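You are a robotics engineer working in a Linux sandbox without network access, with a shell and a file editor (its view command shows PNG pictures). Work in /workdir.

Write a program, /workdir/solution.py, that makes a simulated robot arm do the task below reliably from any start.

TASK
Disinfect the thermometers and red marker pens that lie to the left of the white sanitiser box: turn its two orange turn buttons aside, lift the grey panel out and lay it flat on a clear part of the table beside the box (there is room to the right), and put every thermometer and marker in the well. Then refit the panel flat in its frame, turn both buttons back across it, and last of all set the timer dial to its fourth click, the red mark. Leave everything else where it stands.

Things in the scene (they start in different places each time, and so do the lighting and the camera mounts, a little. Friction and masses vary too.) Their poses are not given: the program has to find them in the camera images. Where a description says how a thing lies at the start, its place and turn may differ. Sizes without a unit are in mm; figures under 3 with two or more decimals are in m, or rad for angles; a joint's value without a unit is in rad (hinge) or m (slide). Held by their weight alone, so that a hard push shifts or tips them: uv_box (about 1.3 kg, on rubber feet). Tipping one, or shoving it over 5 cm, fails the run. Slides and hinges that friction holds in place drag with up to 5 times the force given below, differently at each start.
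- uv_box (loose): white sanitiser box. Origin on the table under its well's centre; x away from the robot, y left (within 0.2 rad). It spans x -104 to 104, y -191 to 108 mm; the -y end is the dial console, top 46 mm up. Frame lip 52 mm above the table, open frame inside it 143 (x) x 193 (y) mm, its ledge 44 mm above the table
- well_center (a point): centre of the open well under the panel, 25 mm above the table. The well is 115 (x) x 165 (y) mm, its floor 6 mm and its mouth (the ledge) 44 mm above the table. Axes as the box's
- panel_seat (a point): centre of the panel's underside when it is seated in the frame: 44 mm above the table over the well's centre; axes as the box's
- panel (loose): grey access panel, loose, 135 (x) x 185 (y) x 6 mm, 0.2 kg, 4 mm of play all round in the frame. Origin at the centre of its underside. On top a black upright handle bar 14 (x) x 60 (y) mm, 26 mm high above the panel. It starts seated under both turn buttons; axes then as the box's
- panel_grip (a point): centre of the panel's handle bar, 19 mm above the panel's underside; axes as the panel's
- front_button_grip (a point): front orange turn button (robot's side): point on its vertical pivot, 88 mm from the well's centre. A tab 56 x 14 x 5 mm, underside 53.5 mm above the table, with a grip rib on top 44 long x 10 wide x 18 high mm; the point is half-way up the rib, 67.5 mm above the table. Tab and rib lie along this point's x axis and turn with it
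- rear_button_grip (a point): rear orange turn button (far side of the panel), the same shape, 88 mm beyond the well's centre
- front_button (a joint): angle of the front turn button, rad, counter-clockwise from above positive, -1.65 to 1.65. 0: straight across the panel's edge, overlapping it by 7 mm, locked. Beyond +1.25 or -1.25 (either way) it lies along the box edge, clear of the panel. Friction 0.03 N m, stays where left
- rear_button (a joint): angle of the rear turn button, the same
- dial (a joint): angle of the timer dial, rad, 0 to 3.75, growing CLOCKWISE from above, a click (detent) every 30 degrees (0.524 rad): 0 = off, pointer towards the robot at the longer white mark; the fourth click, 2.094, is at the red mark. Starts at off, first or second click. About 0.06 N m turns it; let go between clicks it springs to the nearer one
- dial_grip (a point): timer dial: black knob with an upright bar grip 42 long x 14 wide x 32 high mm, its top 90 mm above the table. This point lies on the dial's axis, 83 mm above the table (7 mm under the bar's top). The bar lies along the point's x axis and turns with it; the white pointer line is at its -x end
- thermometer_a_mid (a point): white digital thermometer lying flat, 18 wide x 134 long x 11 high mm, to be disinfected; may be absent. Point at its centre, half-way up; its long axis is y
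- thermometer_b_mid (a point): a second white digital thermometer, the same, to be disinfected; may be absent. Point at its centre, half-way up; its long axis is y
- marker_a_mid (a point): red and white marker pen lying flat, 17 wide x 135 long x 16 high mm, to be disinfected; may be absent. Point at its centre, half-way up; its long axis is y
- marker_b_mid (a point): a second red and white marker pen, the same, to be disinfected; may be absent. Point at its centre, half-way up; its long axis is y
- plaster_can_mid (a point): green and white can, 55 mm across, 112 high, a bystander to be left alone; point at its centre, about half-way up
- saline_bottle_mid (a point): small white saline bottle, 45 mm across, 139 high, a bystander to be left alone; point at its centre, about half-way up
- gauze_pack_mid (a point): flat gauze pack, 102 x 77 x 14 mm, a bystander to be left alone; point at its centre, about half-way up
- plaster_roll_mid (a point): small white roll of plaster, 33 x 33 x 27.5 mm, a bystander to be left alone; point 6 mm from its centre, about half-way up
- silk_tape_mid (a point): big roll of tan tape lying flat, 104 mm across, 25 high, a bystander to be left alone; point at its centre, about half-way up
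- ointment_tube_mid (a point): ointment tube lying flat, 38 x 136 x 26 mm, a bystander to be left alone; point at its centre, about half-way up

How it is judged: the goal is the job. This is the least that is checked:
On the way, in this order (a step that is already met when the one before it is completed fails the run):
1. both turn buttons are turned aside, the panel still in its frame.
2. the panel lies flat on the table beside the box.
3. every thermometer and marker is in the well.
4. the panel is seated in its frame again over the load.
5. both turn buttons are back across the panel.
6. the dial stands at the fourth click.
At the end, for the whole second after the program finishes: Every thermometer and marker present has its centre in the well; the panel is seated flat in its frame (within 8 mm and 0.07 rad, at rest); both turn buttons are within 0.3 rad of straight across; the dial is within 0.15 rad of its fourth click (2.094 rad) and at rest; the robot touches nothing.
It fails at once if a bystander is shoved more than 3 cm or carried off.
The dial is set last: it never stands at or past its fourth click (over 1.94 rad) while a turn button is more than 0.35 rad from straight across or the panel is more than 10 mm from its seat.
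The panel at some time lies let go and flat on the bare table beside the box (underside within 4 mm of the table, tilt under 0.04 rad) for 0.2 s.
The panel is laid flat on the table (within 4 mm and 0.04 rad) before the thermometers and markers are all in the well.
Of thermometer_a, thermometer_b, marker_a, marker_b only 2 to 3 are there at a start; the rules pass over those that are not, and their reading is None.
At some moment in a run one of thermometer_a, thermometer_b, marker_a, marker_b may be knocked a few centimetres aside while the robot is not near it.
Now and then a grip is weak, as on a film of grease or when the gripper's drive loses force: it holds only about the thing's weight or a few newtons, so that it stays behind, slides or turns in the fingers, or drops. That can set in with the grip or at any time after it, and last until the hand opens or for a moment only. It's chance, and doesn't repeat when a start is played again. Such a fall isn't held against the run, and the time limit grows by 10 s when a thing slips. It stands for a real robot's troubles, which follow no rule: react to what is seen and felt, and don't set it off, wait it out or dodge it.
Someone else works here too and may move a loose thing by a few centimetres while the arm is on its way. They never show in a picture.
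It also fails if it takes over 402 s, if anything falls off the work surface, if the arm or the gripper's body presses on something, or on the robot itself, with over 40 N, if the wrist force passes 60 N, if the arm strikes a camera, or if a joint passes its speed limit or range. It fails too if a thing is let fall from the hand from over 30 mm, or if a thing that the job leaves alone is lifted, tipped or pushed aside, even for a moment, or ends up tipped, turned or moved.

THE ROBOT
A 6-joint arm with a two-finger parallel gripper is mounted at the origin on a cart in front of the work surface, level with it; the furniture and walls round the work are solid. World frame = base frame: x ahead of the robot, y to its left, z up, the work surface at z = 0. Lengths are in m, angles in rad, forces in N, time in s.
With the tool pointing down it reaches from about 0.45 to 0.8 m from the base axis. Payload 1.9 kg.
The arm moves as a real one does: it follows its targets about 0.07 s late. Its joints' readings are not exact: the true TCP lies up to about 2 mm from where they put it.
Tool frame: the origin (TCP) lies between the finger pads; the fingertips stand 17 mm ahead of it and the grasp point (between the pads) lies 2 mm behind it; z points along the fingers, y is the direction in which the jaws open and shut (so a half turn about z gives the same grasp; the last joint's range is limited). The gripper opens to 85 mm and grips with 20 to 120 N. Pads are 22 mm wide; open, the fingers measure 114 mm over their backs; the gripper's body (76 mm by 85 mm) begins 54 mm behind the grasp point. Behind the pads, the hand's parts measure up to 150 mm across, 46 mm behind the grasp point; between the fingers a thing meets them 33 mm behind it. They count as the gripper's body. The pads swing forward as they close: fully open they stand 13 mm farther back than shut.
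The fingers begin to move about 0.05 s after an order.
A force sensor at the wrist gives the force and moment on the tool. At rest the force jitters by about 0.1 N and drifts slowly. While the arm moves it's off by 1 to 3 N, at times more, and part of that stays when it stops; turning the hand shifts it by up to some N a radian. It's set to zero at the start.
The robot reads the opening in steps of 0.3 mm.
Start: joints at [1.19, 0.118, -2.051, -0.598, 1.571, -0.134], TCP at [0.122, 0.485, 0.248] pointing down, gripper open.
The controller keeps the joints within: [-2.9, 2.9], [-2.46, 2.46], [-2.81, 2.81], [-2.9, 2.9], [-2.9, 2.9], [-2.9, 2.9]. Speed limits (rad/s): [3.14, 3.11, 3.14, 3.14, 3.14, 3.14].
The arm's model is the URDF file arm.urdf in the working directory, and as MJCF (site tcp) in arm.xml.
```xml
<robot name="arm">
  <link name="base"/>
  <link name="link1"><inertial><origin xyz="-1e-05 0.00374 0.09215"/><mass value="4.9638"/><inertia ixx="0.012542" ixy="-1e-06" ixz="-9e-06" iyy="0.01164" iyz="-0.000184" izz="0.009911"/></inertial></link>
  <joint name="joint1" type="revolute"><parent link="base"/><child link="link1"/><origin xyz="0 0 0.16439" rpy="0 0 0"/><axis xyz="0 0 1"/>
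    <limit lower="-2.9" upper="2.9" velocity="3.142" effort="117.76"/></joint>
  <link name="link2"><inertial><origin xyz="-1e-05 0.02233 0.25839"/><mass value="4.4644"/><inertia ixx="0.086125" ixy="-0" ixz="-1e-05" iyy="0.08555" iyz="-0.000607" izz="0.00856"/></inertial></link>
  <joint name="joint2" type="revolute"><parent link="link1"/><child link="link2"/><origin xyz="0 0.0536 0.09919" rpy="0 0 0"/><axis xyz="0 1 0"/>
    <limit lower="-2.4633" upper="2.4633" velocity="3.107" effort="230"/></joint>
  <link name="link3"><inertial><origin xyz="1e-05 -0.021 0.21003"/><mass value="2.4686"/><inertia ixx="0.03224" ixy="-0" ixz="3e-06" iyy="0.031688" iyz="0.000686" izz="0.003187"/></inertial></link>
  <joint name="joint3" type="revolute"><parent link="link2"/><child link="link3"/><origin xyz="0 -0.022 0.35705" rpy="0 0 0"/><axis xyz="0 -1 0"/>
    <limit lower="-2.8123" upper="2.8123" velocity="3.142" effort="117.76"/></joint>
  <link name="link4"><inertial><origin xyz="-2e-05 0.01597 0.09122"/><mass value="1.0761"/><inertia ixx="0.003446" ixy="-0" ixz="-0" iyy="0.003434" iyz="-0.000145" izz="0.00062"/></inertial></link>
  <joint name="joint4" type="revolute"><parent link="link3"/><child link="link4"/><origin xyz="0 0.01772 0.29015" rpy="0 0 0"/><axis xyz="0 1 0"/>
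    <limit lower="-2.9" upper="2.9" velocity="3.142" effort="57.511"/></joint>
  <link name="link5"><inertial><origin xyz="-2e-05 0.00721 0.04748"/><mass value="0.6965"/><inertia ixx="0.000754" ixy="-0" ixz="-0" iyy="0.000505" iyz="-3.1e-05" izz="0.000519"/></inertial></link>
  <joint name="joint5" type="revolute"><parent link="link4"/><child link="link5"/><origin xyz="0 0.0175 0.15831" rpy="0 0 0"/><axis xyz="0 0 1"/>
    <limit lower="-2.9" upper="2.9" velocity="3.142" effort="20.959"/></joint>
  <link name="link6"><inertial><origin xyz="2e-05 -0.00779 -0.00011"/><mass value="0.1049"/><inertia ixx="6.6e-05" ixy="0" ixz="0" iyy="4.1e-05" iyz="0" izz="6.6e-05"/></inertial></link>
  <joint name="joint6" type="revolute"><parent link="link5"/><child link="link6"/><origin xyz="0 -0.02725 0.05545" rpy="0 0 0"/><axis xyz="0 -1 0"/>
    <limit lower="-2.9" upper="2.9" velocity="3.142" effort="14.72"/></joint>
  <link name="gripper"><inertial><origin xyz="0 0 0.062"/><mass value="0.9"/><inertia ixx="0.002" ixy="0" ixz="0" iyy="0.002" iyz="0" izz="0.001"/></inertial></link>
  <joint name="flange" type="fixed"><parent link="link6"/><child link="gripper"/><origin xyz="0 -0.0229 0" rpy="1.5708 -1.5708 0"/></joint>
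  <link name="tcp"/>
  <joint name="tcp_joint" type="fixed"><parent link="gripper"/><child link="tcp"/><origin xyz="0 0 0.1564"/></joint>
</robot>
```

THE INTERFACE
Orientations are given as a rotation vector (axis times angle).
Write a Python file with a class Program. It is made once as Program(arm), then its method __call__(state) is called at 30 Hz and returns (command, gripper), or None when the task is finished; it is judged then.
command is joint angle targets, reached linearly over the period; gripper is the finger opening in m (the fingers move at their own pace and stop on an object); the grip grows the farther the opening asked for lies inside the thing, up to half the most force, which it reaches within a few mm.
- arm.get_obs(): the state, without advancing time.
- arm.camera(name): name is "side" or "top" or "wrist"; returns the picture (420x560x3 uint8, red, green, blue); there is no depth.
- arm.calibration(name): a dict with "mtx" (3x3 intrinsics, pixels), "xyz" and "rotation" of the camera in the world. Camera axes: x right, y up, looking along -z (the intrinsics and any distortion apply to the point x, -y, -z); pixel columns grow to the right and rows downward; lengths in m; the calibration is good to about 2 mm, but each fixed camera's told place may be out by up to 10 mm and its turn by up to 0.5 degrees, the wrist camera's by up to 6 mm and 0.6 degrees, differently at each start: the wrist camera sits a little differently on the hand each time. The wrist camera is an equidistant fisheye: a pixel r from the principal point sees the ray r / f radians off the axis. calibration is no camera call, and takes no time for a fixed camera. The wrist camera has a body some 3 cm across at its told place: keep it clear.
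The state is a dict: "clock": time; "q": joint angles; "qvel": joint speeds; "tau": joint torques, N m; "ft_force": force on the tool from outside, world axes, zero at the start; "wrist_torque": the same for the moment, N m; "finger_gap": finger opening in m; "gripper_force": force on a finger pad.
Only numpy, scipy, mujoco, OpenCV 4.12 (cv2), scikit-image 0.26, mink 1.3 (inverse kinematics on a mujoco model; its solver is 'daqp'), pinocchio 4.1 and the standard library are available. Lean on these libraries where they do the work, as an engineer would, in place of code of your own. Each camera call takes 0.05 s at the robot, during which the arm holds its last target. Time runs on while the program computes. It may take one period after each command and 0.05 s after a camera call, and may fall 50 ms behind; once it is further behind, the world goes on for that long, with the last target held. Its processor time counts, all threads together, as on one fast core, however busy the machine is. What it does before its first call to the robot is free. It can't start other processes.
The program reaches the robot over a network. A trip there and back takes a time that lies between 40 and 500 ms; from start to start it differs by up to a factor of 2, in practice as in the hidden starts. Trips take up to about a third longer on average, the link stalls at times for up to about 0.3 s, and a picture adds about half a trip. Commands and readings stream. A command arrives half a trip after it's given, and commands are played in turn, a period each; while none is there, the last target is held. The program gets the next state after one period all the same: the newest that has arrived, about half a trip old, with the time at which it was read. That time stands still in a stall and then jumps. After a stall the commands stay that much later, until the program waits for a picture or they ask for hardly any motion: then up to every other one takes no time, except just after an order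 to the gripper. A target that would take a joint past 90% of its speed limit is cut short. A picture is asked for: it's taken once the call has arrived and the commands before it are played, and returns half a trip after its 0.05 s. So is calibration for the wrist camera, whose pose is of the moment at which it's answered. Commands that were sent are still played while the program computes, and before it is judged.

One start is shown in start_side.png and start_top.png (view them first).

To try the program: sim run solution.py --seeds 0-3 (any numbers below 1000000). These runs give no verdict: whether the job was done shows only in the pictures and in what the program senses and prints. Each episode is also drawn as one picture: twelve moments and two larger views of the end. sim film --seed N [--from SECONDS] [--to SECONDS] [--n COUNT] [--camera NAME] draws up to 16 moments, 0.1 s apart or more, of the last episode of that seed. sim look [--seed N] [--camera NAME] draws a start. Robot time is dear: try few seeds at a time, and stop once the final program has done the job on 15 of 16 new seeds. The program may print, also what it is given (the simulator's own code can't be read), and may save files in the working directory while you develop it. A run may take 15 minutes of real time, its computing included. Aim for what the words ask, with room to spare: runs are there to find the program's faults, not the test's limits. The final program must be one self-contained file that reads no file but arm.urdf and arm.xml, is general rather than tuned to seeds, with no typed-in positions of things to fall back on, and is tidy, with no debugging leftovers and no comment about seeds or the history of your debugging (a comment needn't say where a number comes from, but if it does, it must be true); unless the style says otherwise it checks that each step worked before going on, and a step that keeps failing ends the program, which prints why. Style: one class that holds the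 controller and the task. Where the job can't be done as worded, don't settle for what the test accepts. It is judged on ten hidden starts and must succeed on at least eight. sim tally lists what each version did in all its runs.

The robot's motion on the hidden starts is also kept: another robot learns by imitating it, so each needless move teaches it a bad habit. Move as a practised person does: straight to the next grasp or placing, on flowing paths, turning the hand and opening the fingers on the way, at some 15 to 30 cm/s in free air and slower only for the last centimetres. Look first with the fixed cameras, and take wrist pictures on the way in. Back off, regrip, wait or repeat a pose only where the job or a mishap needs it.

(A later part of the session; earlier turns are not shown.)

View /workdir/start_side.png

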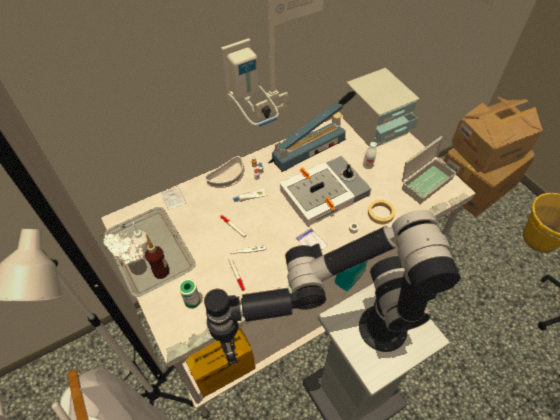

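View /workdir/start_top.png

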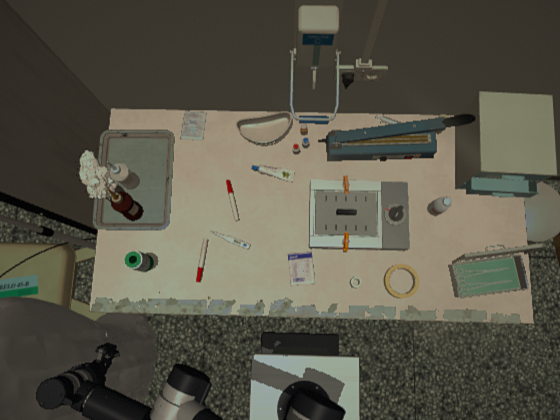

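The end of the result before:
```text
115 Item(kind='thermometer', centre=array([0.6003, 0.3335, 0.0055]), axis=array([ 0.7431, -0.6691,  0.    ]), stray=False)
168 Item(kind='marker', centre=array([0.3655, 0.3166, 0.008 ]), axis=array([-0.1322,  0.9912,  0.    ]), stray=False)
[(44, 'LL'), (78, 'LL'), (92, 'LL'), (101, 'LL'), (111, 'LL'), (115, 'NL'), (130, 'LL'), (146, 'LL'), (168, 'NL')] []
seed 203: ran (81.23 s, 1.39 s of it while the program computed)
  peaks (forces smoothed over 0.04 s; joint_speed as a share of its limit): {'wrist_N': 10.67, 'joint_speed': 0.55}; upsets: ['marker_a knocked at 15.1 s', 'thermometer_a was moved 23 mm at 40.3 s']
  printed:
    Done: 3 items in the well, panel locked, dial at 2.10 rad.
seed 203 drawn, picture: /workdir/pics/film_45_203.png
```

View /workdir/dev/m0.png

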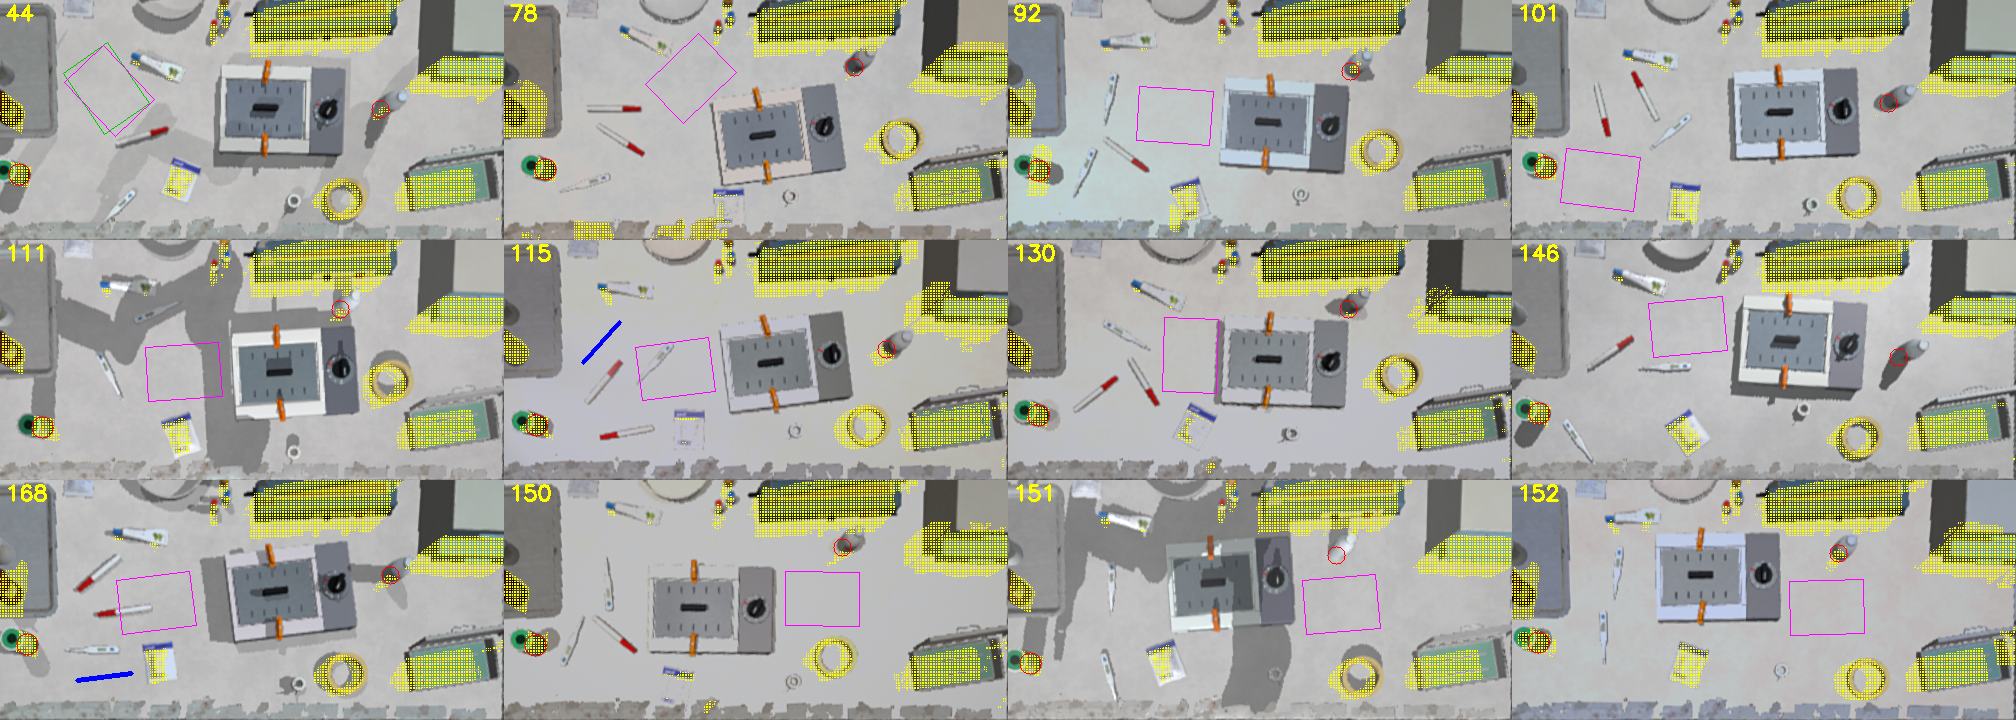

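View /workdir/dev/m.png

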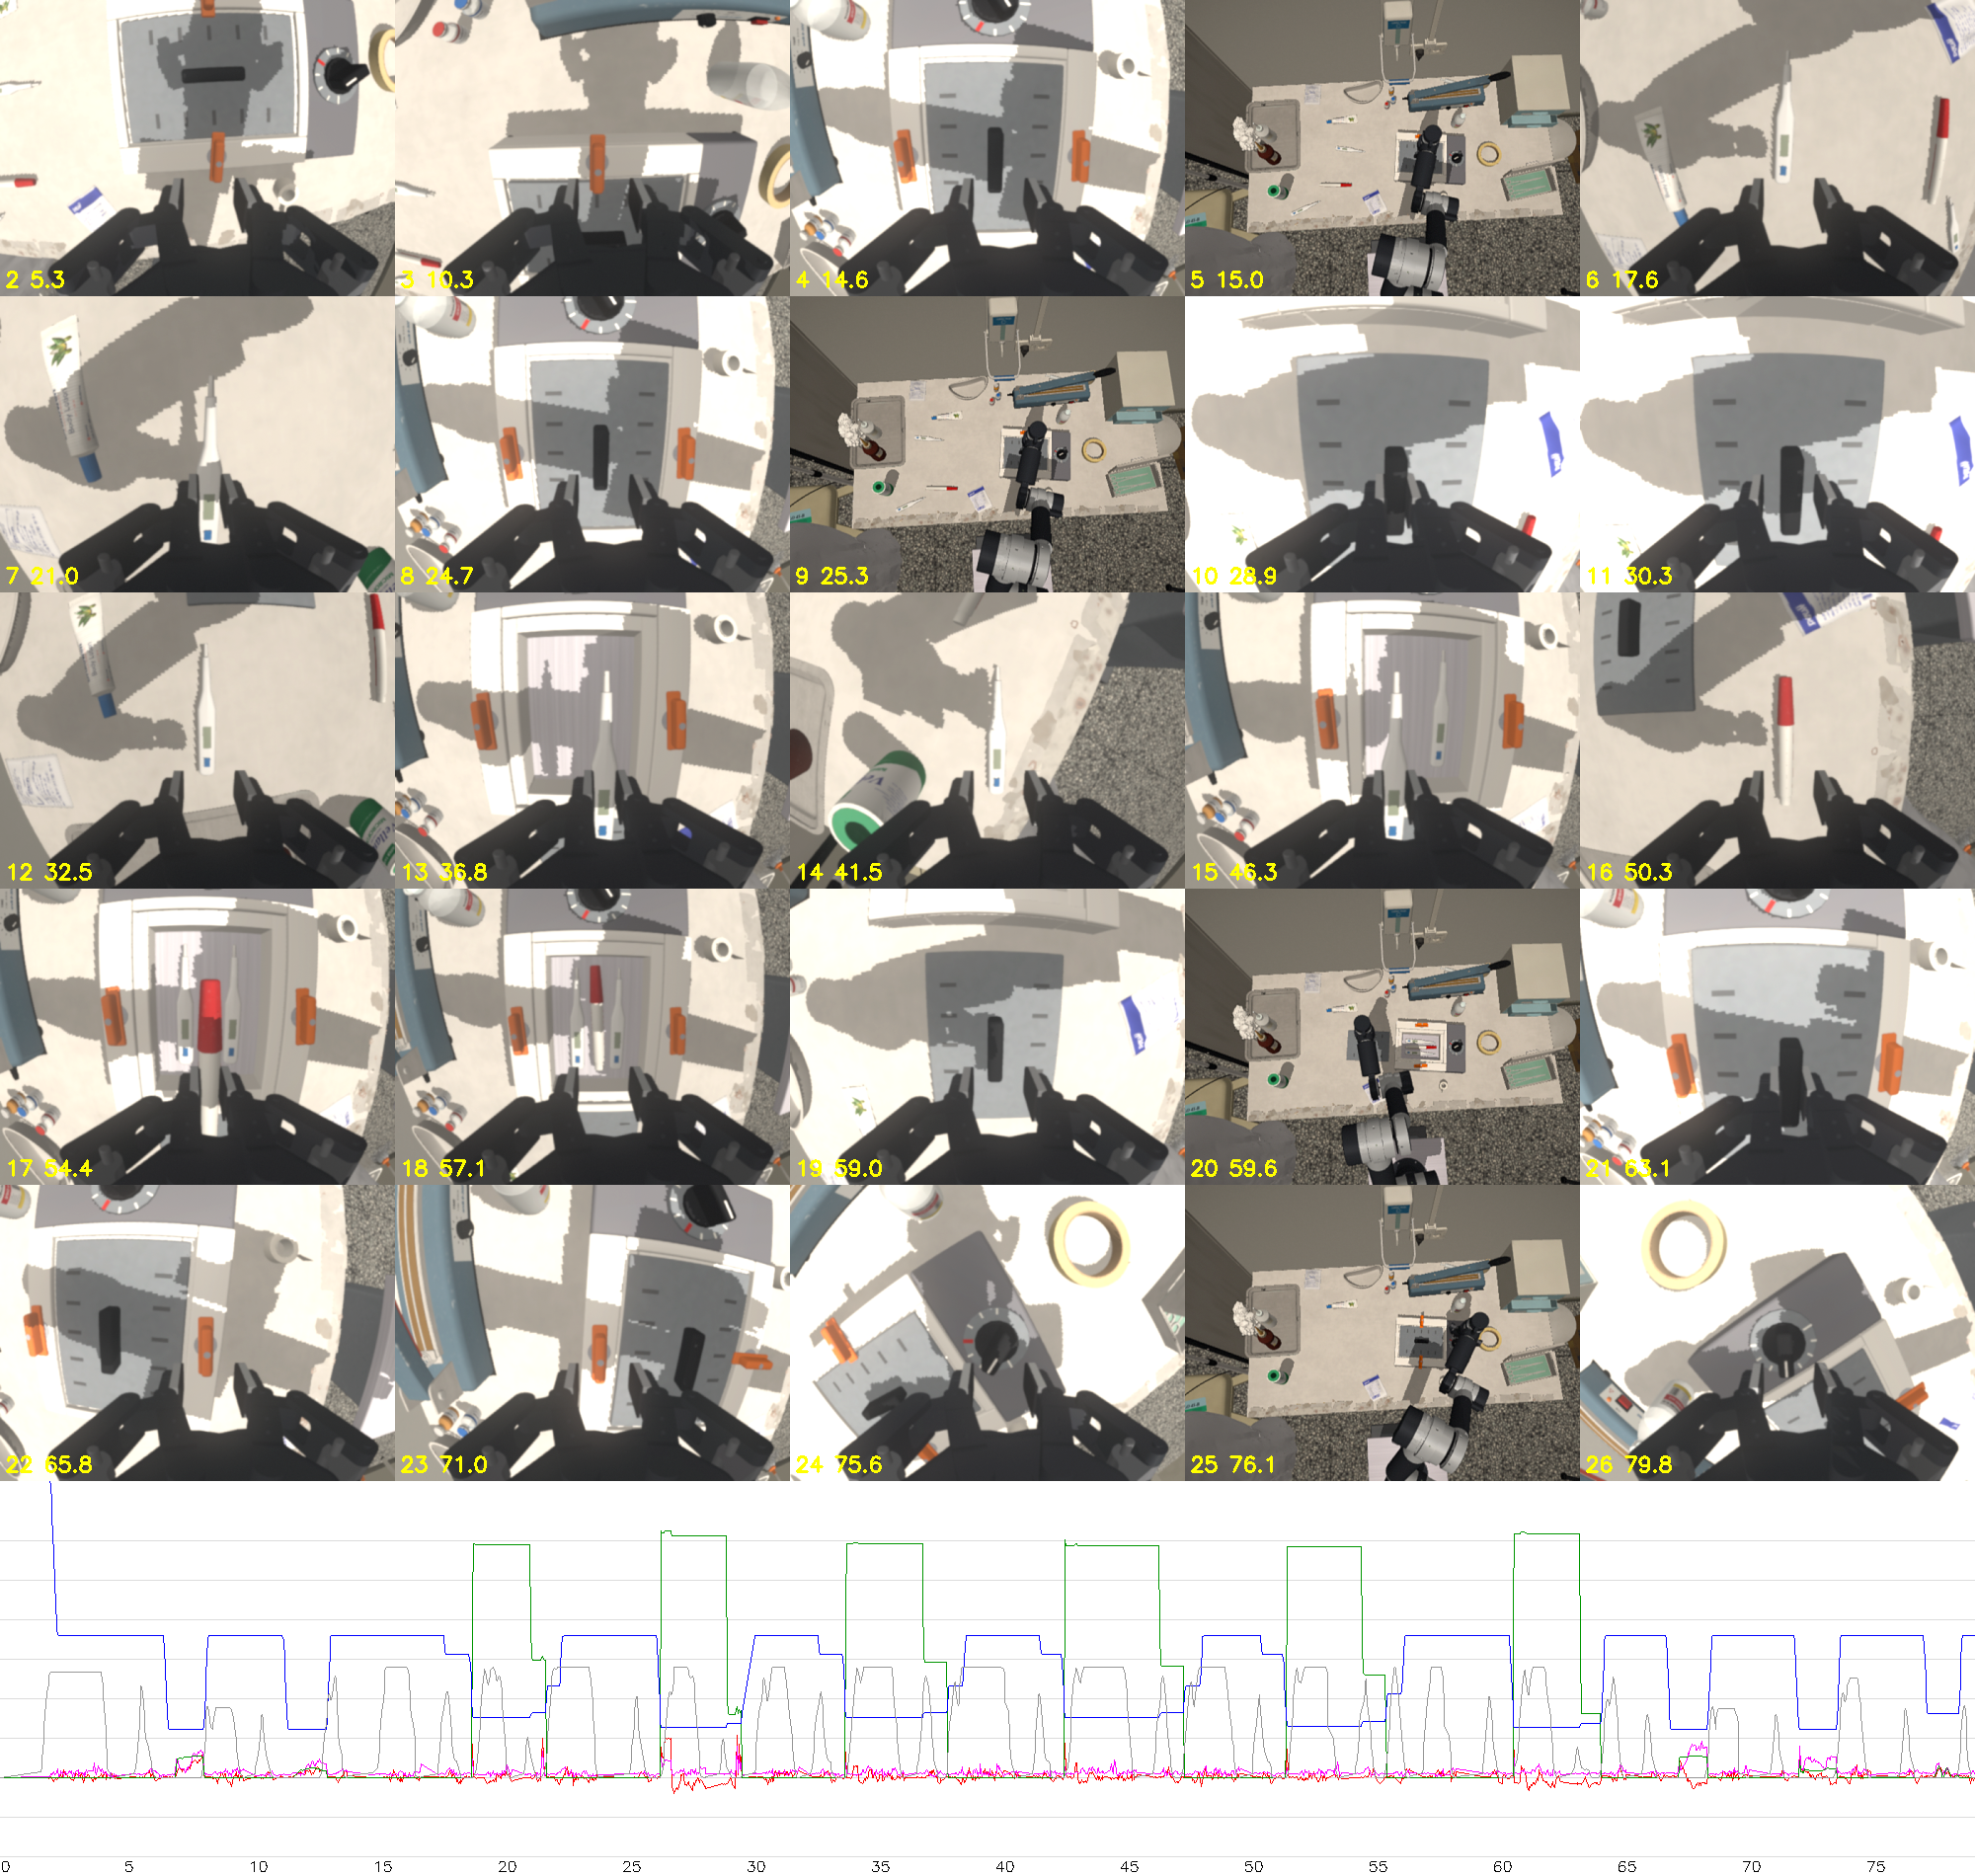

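```bash
cd /workdir && md5sum solution.py; sim run solution.py --seeds 204-207
```

```text
879e31deff2919b5914c02bd1aec008f  solution.py
seed 204: ran (78.77 s, 1.38 s of it while the program computed)
  peaks (forces smoothed over 0.04 s; joint_speed as a share of its limit): {'wrist_N': 9.62, 'joint_speed': 0.55}; upsets: ['thermometer_b knocked at 29.9 s']
  printed:
    The marker slipped from the fingers.
    The panel slipped from the fingers.
    Done: 3 items in the well, panel locked, dial at 2.10 rad.
seed 205: ran (69.66 s, 0.84 s of it while the program computed)
  peaks (forces smoothed over 0.04 s; joint_speed as a share of its limit): {'wrist_N': 9.9, 'joint_speed': 0.56}; upsets: ['thermometer_a knocked at 13.9 s', 'thermometer_a was moved 21 mm at 21.8 s']
  printed:
    Done: 3 items in the well, panel locked, dial at 2.09 rad.
seed 206: ran (84.23 s, 1.12 s of it while the program computed)
  peaks (forces smoothed over 0.04 s; joint_speed as a share of its limit): {'wrist_N': 28.29, 'joint_speed': 0.63}; upsets: ['thermometer_a was moved 22 mm at 16.7 s', 'thermometer_b knocked at 61.8 s']
  printed:
    Done: 3 items in the well, panel locked, dial at 2.10 rad.
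seed 207: ran (65.66 s, 0.87 s of it while the program computed)
  peaks (forces smoothed over 0.04 s; joint_speed as a share of its limit): {'wrist_N': 13.29, 'joint_speed': 0.55}; upsets: ['thermometer_a was moved 16 mm at 3.0 s', 'marker_b knocked at 59.5 s']
  printed:
    Done: 2 items in the well, panel locked, dial at 2.09 rad.
seed 204 drawn, picture: /workdir/pics/film_49_204.png
seed 205 drawn, picture: /workdir/pics/film_49_205.png
seed 206 drawn, picture: /workdir/pics/film_49_206.png
seed 207 drawn, picture: /workdir/pics/film_49_207.png
4 run
```

View /workdir/pics/film_49_206.png

```bash
cd /workdir && sim tally | tail -5
```

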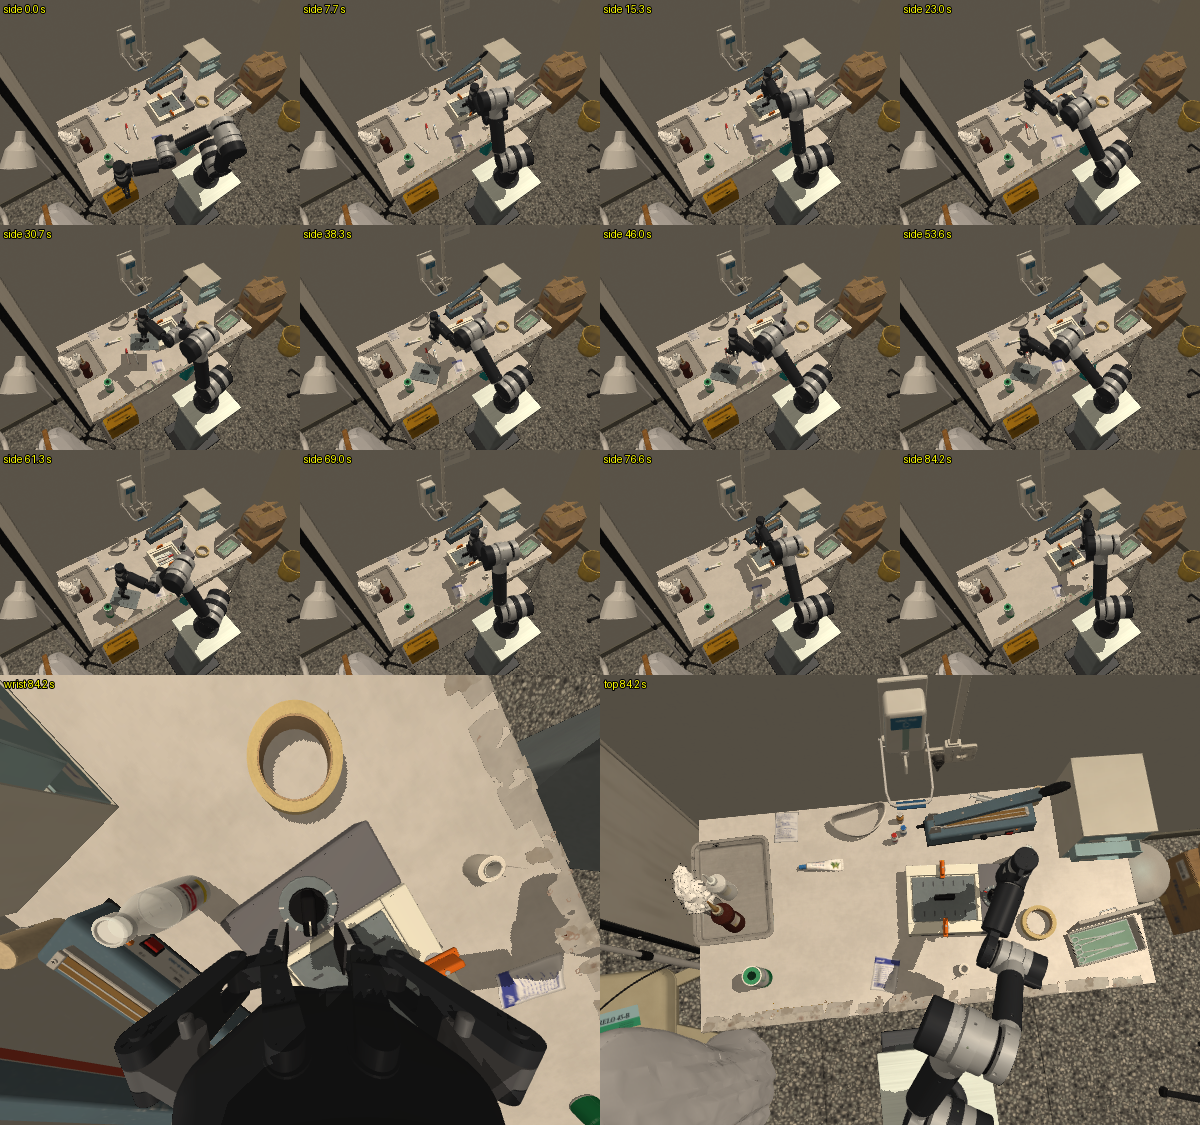

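```text
version 16, dev/sol_dbg.py: 2 runs, on seeds 102-103; peak wrist force 15 N, highest fall 5 mm, largest shift of a thing to be left alone 0 mm
version 17, solution.py: 4 runs, on seeds 200-203; peak wrist force 13 N, highest fall 6 mm, largest shift of a thing to be left alone 0 mm
version 18, dev/sol_dbg.py: 1 runs, on seeds 203; peak wrist force 0 N, highest fall 0 mm, largest shift of a thing to be left alone 0 mm
version 19, dev/sol_dbg.py: 1 runs, on seeds 203; peak wrist force 11 N, highest fall 2 mm, largest shift of a thing to be left alone 0 mm
version 20, solution.py as it stands: 4 runs, on seeds 204-207; peak wrist force 28 N, highest fall 5 mm, largest shift of a thing to be left alone 0 mm
```

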